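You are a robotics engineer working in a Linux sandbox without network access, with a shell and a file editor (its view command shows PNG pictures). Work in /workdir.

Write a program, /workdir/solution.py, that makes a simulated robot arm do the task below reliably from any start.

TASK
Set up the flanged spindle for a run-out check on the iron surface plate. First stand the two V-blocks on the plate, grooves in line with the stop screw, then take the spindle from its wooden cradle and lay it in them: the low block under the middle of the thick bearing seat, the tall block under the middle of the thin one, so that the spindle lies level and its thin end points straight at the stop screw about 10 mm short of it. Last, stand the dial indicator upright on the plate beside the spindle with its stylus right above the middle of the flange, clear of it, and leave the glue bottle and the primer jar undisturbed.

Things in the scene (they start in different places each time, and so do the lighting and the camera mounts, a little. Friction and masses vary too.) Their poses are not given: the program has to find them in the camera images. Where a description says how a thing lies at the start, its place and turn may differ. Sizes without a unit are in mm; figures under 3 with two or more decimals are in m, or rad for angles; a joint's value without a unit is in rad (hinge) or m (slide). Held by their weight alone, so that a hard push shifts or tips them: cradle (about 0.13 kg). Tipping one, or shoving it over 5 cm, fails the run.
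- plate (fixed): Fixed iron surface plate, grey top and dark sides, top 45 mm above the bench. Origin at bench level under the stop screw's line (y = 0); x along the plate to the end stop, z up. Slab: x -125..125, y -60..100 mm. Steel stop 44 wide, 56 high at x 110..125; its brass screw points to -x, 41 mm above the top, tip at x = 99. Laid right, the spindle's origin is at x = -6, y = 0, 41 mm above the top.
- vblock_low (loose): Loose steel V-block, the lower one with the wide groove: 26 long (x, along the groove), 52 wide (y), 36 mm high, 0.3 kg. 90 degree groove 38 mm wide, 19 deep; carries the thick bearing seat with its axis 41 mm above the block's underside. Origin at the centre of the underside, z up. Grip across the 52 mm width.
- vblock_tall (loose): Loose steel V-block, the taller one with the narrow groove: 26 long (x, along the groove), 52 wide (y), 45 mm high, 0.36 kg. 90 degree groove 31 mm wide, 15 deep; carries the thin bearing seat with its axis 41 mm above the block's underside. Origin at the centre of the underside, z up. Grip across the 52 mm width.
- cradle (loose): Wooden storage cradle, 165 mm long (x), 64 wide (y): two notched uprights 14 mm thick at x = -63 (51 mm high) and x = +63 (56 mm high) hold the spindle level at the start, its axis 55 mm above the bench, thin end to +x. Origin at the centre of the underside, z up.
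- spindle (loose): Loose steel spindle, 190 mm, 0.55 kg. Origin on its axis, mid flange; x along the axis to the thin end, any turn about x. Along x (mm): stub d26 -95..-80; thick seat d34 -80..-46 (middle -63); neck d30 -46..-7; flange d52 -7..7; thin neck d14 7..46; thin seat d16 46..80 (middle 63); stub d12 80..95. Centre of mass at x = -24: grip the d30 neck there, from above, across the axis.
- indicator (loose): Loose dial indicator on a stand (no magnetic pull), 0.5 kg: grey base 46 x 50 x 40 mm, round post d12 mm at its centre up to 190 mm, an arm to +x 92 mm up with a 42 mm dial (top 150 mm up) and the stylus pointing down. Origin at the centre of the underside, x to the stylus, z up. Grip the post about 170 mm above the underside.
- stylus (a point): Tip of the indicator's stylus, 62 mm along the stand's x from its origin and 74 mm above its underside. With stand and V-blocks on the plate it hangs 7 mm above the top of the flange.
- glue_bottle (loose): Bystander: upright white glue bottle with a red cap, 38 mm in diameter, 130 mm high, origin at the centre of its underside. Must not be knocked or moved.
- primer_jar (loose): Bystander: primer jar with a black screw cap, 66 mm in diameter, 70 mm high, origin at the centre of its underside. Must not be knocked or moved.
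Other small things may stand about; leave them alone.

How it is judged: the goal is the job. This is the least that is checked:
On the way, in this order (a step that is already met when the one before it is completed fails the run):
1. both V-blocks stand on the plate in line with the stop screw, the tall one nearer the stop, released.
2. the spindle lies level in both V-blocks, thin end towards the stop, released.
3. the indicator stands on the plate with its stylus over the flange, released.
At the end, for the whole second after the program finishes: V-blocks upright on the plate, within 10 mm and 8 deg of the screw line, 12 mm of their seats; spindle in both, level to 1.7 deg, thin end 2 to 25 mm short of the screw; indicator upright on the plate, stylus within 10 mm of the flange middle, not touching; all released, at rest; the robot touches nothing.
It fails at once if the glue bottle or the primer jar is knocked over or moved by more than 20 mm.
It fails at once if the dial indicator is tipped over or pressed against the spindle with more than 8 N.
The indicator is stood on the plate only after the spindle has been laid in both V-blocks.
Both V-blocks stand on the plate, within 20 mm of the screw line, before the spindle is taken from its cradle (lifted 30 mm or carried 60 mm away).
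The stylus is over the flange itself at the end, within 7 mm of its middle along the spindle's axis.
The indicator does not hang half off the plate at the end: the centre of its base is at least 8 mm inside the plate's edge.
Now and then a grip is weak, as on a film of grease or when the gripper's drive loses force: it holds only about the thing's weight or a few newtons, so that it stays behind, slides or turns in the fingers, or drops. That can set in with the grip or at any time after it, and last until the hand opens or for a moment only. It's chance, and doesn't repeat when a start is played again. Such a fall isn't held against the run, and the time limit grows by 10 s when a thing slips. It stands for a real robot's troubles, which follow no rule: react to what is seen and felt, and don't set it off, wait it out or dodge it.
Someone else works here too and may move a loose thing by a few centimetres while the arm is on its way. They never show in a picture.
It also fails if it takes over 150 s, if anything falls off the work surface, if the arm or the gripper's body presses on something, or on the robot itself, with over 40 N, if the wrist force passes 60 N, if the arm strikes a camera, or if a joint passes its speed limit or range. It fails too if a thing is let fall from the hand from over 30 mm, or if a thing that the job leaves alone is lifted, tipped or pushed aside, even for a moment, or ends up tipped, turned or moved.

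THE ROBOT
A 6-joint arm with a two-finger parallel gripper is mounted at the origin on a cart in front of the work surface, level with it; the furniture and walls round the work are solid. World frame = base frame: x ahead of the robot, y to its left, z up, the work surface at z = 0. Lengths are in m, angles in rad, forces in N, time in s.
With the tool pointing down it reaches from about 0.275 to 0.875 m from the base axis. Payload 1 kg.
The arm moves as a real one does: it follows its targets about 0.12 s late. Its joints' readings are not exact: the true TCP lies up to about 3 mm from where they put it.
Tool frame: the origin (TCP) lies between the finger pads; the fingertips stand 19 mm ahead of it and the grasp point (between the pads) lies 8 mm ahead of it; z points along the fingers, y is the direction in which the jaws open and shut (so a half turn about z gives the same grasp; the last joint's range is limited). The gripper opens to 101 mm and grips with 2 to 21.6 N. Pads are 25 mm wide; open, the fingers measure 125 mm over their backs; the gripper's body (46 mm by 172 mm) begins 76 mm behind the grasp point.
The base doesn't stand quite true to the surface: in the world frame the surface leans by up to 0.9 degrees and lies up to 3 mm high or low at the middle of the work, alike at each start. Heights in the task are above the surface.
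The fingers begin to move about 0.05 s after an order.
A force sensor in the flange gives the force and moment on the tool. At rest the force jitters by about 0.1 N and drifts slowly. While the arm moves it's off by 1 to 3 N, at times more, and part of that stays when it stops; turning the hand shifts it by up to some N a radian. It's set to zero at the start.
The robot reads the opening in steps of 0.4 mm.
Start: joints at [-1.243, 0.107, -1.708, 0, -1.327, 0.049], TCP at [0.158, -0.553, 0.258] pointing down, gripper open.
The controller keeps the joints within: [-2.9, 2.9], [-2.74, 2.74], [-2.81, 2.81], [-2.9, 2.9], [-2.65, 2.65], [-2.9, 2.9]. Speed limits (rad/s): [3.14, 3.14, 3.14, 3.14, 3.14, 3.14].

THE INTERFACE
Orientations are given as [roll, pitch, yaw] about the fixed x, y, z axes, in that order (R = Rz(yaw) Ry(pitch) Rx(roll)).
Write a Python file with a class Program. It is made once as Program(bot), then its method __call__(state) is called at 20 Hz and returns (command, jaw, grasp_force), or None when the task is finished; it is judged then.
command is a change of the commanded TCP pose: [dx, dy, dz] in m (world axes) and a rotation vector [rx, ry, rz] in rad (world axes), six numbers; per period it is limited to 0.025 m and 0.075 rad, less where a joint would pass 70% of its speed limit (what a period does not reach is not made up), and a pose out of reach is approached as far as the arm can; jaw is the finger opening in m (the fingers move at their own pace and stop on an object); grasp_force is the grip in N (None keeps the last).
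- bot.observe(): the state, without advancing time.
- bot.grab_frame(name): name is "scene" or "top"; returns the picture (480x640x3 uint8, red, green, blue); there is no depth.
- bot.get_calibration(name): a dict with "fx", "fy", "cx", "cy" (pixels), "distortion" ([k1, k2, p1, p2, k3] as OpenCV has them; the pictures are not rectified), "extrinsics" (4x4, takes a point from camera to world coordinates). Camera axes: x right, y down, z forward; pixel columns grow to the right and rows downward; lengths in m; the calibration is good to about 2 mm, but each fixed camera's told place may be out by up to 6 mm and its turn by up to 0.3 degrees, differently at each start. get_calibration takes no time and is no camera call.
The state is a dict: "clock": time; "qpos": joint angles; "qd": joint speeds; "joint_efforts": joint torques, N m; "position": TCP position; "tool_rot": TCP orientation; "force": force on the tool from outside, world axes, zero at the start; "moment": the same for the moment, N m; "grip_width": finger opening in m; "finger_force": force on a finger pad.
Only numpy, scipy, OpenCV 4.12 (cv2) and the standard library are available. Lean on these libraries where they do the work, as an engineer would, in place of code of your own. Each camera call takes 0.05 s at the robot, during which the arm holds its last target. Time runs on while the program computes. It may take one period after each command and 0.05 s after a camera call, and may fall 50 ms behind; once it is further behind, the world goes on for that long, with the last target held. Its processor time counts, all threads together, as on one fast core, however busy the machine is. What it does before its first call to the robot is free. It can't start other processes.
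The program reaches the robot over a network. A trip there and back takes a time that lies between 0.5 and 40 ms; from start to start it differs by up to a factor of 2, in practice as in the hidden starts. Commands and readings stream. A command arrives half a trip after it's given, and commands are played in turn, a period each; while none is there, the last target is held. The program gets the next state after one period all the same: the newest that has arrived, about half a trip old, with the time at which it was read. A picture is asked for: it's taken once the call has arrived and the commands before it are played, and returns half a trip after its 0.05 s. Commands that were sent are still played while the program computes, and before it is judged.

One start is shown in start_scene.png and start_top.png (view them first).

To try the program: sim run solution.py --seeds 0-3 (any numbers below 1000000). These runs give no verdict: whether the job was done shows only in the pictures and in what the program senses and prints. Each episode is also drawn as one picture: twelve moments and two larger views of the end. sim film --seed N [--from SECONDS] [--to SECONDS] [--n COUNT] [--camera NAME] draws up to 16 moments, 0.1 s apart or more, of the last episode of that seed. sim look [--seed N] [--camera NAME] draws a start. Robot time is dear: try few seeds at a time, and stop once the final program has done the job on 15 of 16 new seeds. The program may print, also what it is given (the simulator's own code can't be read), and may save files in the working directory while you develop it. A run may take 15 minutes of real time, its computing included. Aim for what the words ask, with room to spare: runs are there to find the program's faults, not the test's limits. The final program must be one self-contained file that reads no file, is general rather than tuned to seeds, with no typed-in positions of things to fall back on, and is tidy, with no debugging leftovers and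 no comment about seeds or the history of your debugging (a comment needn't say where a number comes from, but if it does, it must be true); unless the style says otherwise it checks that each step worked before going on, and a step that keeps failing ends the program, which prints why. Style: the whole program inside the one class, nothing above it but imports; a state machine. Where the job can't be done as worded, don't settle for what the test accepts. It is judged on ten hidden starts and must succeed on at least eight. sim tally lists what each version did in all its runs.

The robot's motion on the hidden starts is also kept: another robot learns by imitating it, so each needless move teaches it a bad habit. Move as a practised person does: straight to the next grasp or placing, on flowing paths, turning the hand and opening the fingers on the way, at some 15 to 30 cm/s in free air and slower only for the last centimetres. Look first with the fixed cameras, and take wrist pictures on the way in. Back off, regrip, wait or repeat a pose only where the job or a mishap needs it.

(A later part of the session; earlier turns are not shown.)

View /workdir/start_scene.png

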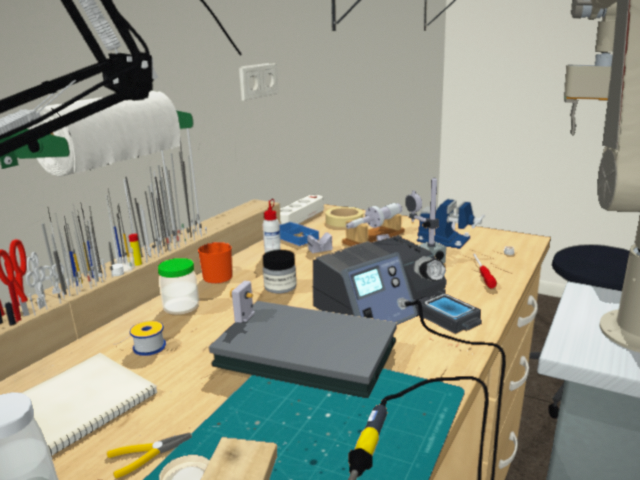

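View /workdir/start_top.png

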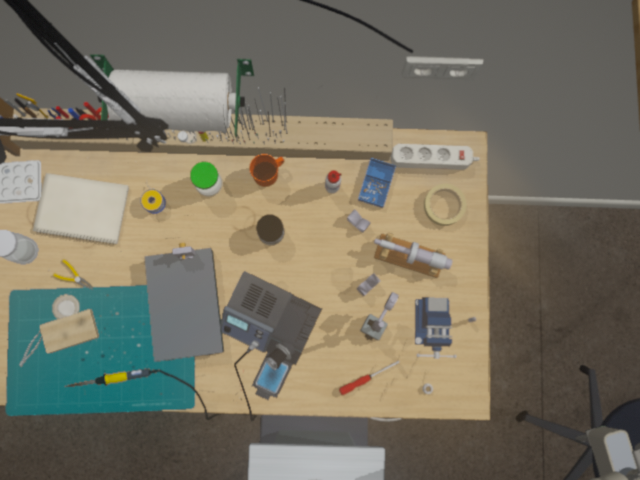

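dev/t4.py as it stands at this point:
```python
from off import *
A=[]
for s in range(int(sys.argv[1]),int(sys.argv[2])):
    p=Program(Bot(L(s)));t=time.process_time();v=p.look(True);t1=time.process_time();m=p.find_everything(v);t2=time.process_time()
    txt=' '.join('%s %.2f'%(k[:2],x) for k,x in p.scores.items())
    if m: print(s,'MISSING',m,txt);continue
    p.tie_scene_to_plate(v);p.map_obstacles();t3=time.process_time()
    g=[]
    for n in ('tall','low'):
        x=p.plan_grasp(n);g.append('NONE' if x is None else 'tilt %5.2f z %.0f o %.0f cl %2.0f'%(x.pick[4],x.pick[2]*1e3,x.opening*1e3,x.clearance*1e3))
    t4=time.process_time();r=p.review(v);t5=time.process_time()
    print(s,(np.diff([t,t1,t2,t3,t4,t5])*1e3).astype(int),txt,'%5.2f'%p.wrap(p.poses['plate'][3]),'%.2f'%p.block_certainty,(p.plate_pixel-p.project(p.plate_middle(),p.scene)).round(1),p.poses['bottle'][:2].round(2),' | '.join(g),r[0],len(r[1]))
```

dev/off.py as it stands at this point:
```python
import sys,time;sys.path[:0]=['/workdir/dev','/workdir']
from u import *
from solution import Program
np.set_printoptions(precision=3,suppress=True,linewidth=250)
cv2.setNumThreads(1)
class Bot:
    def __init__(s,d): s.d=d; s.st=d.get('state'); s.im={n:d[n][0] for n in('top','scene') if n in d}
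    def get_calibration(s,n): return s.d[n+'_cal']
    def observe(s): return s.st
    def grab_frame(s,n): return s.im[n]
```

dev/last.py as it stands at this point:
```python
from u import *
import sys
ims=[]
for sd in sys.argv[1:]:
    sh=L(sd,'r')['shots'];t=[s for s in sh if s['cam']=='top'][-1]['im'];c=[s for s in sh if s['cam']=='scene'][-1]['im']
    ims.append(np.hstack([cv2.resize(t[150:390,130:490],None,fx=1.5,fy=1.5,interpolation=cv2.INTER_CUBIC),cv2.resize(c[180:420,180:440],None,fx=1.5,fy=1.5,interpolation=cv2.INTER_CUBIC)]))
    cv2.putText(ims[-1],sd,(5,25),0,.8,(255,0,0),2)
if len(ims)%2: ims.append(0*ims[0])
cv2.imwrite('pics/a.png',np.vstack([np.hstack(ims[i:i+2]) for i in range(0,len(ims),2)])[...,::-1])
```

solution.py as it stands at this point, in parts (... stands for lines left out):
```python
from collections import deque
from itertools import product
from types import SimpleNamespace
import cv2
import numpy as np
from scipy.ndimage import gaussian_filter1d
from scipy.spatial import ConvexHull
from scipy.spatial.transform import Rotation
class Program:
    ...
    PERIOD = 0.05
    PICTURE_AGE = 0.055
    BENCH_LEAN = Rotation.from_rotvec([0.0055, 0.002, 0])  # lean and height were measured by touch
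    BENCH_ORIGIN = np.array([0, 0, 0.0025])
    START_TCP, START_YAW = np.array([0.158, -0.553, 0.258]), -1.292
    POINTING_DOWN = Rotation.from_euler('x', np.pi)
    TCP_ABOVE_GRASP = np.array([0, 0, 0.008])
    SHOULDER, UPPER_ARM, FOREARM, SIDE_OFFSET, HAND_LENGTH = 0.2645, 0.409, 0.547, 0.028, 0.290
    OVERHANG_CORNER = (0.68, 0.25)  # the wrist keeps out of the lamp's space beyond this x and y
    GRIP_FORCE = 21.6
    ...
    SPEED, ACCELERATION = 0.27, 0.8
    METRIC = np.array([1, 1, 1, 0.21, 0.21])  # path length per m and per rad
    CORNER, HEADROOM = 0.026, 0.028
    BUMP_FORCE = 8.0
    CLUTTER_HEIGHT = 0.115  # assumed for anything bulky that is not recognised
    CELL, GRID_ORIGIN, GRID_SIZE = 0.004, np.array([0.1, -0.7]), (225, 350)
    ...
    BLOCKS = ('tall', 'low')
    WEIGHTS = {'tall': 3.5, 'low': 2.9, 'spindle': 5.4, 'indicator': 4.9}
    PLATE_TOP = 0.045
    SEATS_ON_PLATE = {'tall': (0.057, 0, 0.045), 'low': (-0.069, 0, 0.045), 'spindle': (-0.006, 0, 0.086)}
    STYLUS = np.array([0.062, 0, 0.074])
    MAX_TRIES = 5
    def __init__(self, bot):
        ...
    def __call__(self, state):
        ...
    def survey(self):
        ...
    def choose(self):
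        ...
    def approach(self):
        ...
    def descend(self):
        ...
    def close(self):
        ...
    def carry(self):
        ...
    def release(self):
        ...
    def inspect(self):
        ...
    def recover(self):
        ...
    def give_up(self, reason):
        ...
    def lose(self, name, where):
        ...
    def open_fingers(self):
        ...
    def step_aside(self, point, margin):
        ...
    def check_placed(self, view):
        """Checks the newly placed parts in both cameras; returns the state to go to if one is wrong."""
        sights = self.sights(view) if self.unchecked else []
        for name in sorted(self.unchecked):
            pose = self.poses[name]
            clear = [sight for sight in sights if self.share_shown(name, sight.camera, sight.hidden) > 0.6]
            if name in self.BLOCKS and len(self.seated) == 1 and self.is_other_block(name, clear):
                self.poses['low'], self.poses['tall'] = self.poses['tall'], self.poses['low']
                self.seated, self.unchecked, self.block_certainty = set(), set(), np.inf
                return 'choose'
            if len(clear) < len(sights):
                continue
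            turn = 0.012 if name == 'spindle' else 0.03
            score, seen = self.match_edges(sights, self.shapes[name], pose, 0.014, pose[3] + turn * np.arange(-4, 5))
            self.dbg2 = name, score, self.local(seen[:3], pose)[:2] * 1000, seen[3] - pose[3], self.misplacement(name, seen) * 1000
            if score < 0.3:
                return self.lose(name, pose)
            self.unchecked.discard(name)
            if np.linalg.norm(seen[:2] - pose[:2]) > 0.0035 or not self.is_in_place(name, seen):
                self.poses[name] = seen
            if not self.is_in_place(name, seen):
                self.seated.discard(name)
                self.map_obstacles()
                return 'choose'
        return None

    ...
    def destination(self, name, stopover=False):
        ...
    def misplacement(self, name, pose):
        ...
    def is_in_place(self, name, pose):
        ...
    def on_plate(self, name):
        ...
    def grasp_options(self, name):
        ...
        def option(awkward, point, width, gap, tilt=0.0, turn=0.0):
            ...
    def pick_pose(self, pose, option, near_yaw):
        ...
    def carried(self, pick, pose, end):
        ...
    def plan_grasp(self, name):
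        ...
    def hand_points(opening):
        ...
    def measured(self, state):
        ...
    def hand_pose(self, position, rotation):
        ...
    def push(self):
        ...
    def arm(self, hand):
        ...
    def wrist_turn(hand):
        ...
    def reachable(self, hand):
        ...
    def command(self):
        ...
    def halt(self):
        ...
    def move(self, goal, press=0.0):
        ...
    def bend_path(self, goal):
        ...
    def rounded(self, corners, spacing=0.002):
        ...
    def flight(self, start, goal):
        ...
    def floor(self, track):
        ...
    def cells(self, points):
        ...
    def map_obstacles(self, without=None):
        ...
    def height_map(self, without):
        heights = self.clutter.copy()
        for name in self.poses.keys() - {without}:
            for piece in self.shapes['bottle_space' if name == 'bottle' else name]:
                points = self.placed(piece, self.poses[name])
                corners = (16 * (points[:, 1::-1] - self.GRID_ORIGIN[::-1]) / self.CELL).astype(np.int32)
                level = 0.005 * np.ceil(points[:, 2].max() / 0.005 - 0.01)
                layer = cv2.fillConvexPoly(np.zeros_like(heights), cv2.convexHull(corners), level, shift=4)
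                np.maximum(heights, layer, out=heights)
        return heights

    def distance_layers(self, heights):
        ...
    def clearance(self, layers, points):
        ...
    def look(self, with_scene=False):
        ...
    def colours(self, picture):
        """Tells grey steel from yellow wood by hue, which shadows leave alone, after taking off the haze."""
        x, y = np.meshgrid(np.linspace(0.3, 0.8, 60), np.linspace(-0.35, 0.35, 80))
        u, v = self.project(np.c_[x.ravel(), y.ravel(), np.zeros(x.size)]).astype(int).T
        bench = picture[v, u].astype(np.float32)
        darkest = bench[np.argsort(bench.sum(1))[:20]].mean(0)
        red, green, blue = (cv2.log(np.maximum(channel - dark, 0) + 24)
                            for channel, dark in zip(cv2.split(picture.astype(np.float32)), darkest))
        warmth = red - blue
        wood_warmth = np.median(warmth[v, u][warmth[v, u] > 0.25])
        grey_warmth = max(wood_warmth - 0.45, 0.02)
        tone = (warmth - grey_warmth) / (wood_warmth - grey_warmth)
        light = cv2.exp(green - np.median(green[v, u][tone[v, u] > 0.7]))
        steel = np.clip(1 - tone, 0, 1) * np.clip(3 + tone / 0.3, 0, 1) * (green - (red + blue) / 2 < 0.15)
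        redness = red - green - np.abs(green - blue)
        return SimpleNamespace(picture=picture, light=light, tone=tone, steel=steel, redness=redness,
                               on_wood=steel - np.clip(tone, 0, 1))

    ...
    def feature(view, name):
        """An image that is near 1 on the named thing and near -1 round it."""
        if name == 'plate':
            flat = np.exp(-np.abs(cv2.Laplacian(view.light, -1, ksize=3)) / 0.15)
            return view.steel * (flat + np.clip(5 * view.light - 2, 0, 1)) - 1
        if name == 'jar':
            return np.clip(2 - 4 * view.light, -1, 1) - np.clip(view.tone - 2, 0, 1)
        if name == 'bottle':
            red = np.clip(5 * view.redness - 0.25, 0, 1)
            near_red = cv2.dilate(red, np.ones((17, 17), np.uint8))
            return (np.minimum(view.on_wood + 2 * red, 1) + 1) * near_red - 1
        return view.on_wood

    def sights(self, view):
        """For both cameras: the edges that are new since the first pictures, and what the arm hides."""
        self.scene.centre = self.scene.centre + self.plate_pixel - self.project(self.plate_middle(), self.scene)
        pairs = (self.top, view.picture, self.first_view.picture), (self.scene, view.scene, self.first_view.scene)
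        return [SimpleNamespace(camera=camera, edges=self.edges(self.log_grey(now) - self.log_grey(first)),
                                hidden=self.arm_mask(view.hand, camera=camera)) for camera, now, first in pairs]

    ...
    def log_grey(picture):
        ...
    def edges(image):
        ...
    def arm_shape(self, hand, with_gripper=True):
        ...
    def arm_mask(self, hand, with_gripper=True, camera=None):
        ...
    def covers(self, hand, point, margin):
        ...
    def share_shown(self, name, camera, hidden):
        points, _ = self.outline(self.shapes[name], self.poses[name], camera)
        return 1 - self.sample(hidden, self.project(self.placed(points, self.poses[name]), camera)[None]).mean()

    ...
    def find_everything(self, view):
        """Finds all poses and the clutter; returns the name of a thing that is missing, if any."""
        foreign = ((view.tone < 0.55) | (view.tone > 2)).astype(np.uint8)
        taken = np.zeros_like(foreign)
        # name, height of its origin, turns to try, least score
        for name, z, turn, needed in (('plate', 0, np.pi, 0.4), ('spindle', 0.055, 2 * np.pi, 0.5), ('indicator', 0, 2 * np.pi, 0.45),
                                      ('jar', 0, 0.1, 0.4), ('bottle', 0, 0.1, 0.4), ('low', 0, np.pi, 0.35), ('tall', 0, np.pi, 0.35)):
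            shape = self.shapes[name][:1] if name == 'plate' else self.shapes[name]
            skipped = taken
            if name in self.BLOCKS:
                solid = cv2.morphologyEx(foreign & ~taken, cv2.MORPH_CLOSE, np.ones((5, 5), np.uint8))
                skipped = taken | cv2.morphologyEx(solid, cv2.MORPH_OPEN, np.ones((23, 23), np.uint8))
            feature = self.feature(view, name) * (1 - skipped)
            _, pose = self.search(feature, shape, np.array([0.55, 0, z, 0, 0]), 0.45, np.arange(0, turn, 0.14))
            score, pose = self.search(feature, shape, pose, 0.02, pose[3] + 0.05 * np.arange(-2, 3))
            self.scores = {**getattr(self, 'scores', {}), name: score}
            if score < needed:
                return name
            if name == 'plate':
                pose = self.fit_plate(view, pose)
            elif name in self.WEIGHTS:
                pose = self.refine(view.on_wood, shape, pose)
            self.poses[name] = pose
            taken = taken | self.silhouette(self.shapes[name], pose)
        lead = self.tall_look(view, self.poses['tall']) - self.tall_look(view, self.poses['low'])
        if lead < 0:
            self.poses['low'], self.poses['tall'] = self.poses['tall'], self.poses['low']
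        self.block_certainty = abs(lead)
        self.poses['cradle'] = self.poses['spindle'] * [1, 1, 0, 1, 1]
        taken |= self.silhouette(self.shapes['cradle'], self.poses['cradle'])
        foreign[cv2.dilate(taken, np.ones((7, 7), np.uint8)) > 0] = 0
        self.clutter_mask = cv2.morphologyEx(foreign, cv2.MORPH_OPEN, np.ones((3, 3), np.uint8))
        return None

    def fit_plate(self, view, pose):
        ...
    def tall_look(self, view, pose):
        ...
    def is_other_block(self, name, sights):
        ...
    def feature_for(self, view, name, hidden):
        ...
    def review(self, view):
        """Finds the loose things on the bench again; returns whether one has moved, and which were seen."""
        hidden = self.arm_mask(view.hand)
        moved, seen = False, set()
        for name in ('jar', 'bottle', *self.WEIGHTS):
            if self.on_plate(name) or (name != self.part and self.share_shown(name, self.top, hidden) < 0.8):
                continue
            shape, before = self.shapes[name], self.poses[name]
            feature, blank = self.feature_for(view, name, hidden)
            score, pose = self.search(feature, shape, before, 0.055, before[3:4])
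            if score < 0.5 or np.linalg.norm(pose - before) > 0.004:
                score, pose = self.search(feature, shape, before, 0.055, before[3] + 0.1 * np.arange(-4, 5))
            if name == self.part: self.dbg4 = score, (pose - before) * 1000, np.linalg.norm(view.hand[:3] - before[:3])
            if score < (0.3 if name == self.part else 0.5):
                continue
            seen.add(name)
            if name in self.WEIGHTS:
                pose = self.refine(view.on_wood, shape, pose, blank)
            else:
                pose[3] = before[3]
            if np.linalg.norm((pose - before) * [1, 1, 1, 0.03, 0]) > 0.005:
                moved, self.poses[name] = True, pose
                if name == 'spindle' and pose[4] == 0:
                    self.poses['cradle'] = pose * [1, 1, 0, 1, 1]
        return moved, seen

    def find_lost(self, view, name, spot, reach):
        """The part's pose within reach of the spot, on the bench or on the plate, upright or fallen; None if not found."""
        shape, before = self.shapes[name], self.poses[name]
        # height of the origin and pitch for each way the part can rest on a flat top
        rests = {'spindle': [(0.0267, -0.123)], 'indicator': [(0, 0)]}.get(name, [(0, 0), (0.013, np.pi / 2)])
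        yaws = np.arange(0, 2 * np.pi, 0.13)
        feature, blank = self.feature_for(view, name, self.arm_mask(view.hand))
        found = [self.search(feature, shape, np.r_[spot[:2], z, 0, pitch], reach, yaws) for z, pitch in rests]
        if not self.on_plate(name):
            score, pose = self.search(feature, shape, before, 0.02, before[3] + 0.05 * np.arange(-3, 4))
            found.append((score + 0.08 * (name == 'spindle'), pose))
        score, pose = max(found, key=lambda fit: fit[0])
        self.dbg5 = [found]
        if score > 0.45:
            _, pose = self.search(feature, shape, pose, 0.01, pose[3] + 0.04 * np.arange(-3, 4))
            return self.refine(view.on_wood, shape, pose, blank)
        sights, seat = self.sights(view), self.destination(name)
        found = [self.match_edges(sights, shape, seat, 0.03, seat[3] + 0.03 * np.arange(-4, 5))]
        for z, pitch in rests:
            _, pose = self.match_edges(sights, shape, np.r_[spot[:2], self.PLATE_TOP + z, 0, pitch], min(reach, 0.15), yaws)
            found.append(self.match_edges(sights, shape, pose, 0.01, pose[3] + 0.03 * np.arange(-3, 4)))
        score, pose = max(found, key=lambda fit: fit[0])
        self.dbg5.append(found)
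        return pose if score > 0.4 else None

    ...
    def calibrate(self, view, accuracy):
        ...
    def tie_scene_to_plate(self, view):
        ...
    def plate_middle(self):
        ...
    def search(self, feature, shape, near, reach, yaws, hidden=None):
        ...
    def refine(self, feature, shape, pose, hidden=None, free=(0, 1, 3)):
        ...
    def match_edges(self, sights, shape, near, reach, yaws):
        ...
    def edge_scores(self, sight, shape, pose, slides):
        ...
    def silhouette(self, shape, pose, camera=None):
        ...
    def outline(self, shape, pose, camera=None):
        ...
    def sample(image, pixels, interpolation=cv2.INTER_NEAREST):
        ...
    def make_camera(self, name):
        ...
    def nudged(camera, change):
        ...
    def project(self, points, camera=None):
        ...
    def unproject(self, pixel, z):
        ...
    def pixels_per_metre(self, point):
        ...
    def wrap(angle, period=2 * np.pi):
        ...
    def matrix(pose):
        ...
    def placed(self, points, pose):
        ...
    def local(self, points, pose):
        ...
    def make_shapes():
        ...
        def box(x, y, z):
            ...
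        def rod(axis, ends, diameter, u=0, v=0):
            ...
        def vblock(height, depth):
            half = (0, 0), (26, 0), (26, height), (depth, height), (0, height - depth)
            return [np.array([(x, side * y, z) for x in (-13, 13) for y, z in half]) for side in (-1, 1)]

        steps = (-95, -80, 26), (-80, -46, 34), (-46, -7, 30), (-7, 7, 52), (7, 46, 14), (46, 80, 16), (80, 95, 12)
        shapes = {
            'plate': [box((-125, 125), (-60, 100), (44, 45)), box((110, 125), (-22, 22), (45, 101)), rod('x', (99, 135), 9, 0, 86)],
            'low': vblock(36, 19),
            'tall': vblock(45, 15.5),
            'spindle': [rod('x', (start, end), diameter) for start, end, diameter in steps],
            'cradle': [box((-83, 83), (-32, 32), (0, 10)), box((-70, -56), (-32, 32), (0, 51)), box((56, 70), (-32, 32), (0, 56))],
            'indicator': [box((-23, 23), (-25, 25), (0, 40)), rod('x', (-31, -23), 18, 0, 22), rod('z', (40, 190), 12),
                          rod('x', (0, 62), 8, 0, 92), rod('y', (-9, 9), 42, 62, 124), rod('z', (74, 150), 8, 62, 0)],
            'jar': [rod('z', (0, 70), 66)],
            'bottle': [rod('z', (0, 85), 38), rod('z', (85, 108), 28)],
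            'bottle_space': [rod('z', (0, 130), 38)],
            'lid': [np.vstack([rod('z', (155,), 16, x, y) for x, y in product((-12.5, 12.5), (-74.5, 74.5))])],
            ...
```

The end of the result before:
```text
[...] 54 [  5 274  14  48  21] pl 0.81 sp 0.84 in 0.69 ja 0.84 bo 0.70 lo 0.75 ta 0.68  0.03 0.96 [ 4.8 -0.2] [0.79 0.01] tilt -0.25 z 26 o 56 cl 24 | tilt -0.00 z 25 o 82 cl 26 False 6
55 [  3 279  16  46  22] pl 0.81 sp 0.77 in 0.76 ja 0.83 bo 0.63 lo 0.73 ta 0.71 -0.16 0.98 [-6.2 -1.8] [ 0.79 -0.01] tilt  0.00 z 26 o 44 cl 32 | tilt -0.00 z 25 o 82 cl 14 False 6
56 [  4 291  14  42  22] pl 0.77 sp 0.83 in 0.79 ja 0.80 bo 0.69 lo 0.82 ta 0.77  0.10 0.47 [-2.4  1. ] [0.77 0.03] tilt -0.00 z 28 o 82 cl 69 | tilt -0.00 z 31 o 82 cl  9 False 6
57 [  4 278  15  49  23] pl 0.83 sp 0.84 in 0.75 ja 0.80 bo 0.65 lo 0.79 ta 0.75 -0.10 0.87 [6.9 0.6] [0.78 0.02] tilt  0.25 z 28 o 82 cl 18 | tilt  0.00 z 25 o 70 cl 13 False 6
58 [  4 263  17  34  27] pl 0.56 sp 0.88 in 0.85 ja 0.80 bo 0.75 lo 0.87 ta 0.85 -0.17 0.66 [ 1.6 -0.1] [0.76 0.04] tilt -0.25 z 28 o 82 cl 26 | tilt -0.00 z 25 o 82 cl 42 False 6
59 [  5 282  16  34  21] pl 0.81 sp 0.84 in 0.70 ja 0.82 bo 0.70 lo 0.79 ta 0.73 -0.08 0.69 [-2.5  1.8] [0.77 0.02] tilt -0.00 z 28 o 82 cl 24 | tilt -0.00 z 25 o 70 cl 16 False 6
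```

```bash
cd /workdir; python3 - <<'E'
s=open('solution.py').read()
s=s.replace('''            red = np.clip(5 * view.redness - 0.25, 0, 1)
            near_red = cv2.dilate(red, np.ones((17, 17), np.uint8))
            return (np.minimum(view.on_wood + 2 * red, 1) + 1) * near_red - 1
''','''            return np.clip(8 * view.redness - 1.2, -1, 1)
''')
s=s.replace("""            'bottle': [rod('z', (0, 85), 38), rod('z', (85, 108), 28)],
            'bottle_space': [rod('z', (0, 130), 38)],
""","""            'bottle': [rod('z', (92, 110), 28), rod('z', (0, 130), 38)],
""")
s=s.replace("self.shapes['bottle_space' if name == 'bottle' else name]","self.shapes[name]")
s=s.replace("shape = self.shapes[name][:1] if name == 'plate' else self.shapes[name]","shape = self.template(name)")
s=s.replace("            shape, before = self.shapes[name], self.poses[name]\n            feature, blank = self.feature_for(view, name, hidden)","            shape, before = self.template(name), self.poses[name]\n            feature, blank = self.feature_for(view, name, hidden)")
s=s.replace('''    def sights(self, view):''','''    def template(self, name):
        """The pieces that the thing's feature shows: of the plate its top face, of the bottle its cap."""
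        return self.shapes[name][:1] if name in ('plate', 'bottle') else self.shapes[name]

    def sights(self, view):''')
open('solution.py','w').write(s)
E
python3 dev/t4.py 0 60 | awk '{print $1,$0}' | grep -oE '^[0-9]+|bo [0-9.]+|\[ ?0\.[0-9]+ +-?0\.[0-9 ]*\] (t|N)' | paste - - - | column -c 200
cat > dev/ft.py <<'E'
from off import *
ims=[]
for s in (25,58,41,21):
    p=Program(Bot(L(s)));v=p.look()
    r=[v.picture[...,::-1]]+[np.dstack([np.clip(p.feature(v,n)*127+128,0,255).astype(np.uint8)]*3) for n in('plate','low','bottle')]
    ims.append(np.hstack([i[120:420,100:540] for i in r]))
cv2.imwrite('pics/a.png',np.vstack(ims))
E
python3 dev/ft.py
```

View /workdir/pics/a.png

```text
bash: column: command not found
```

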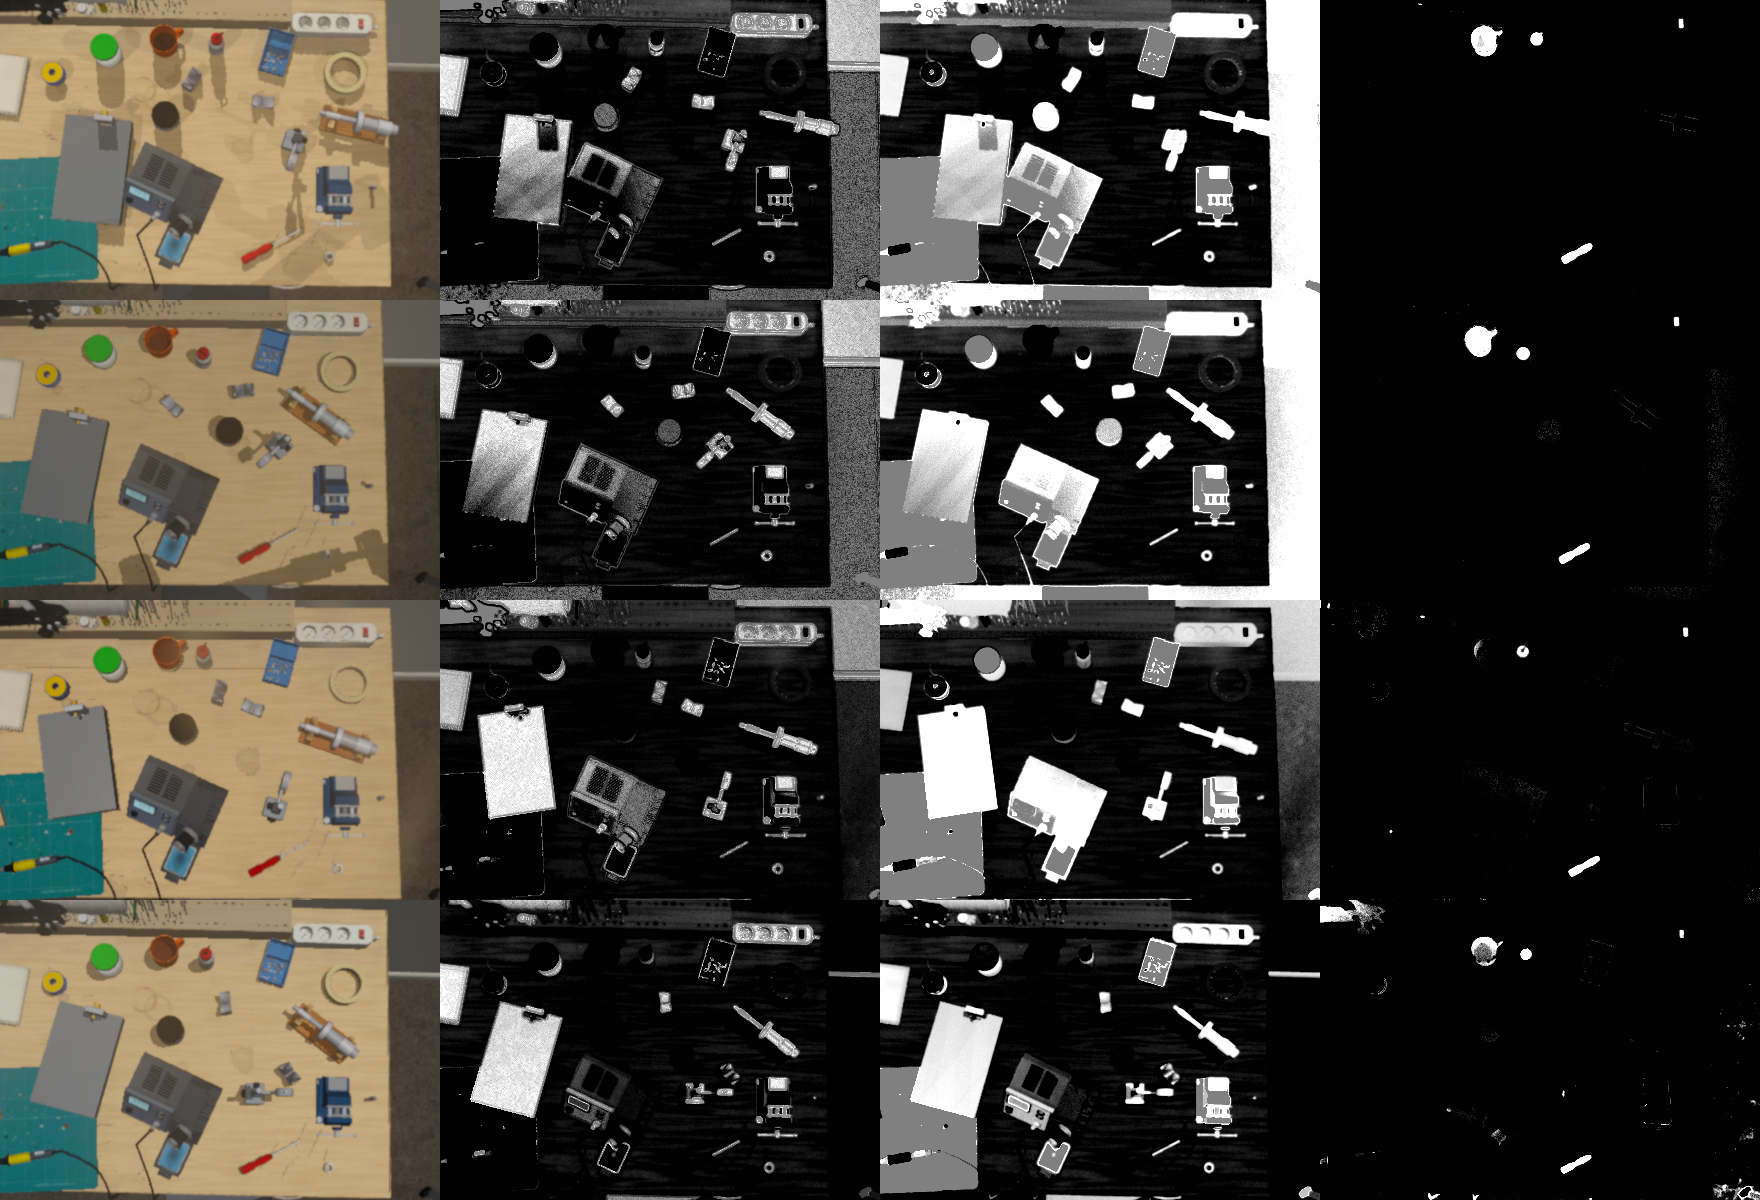

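```bash
cd /workdir; python3 - <<'E'
s=open('solution.py').read()
a=s.index("        bench = picture[v, u]");b=s.index("        warmth = red - blue")
s=s[:a]+'''        veil = cv2.blur(picture, (121, 121)).astype(np.float32)
        haze = float(np.percentile((picture[v, u] / veil[v, u]).min(1), 0.5))
        self.haze = haze
        red, green, blue = cv2.split(cv2.log(np.maximum(picture - haze * veil, 0) + 6))
'''+s[b:]
open('solution.py','w').write(s)
E
cat > dev/t6.py <<'E'
from off import *
from multiprocessing import Pool
def f(s):
    p=Program(Bot(L(s)));v=p.look(True);m=p.find_everything(v)
    if m: return s,'MISSING '+m,p.scores
    p.map_obstacles();st=np.array([(x,y,0) for x in np.linspace(.43,.47,9) for y in np.linspace(.04,.18,20)])
    return s,[*p.scores.values(),p.block_certainty,(p.clutter[p.cells(st)]>.1).mean(),p.haze,(p.clutter[100:150,110:210]>0).mean()],p.poses
R=Pool(4).map(f,range(int(sys.argv[1]),int(sys.argv[2])))
for r in R:
    if isinstance(r[1],str):print(r)
R=[r for r in R if not isinstance(r[1],str)]
A=np.array([r[1] for r in R]);S=np.array([r[0] for r in R])
for i,n in enumerate('plate spindle indicator jar bottle b1 b2 cert station haze falseclutter'.split()):
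    o=np.argsort(A[:,i]);print(n,A[o[:4],i],S[o[:4]],'med %.2f max %.2f'%(np.median(A[:,i]),A[:,i].max()),S[o[-1]])
for n in R[0][2]:
    P=np.array([r[2][n] for r in R]);P[:,3]=Program.wrap(P[:,3]);print(n,P.min(0)[[0,1,3]],P.max(0)[[0,1,3]])
import os
if os.path.exists('data/prev.pkl'):
    old=pickle.load(open('data/prev.pkl','rb'))
    for r in R:
        for n in r[2]:
            if r[0] in old and np.linalg.norm(old[r[0]][n][:2]-r[2][n][:2])>.003:print('changed',r[0],n,old[r[0]][n],r[2][n])
pickle.dump({r[0]:r[2] for r in R},open('data/prev.pkl','wb'))
E
python3 dev/t6.py 0 60; python3 dev/ft.py
```

View /workdir/pics/a.png

```text
plate [0.63  0.633 0.716 0.725] [43  8  5 51] med 0.80 max 0.84 12
spindle [0.736 0.739 0.748 0.754] [43 51  5 20] med 0.83 max 0.90 13
indicator [0.663 0.667 0.69  0.691] [50  8 36 43] med 0.78 max 0.83 58
jar [0.628 0.677 0.716 0.725] [46 41 40 20] med 0.82 max 0.86 54
bottle [0.707 0.825 0.837 0.837] [41  8 22  5] med 0.88 max 0.92 34
b1 [0.669 0.675 0.691 0.721] [ 5 43  8 51] med 0.80 max 0.86 58
b2 [0.547 0.563 0.618 0.64 ] [24 41  5 43] med 0.75 max 0.85 20
cert [0.193 0.197 0.456 0.463] [23 52 20 56] med 0.80 max 1.41 35
station [1. 1. 1. 1.] [0 1 2 3] med 1.00 max 1.00 59
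haze [0. 0. 0. 0.] [0 1 2 3] med 0.00 max 0.36 35
falseclutter [0.012 0.012 0.013 0.013] [26 24 11  4] med 0.02 max 0.04 45
plate [ 0.472  0.286 -0.285] [0.546 0.359 0.234]
spindle [ 0.574 -0.33   0.849] [ 0.66  -0.165  1.492]
indicator [ 0.402 -0.174 -3.115] [ 0.561 -0.047  2.827]
jar [ 0.533 -0.08  -0.1  ] [0.732 0.151 0.1  ]
bottle [ 0.753 -0.029 -0.1  ] [0.806 0.078 0.1  ]
low [ 0.528 -0.136 -0.012] [0.717 0.204 3.105]
tall [ 0.494 -0.157  0.071] [0.719 0.215 3.095]
cradle [ 0.574 -0.33   0.849] [ 0.66  -0.165  1.492]
```

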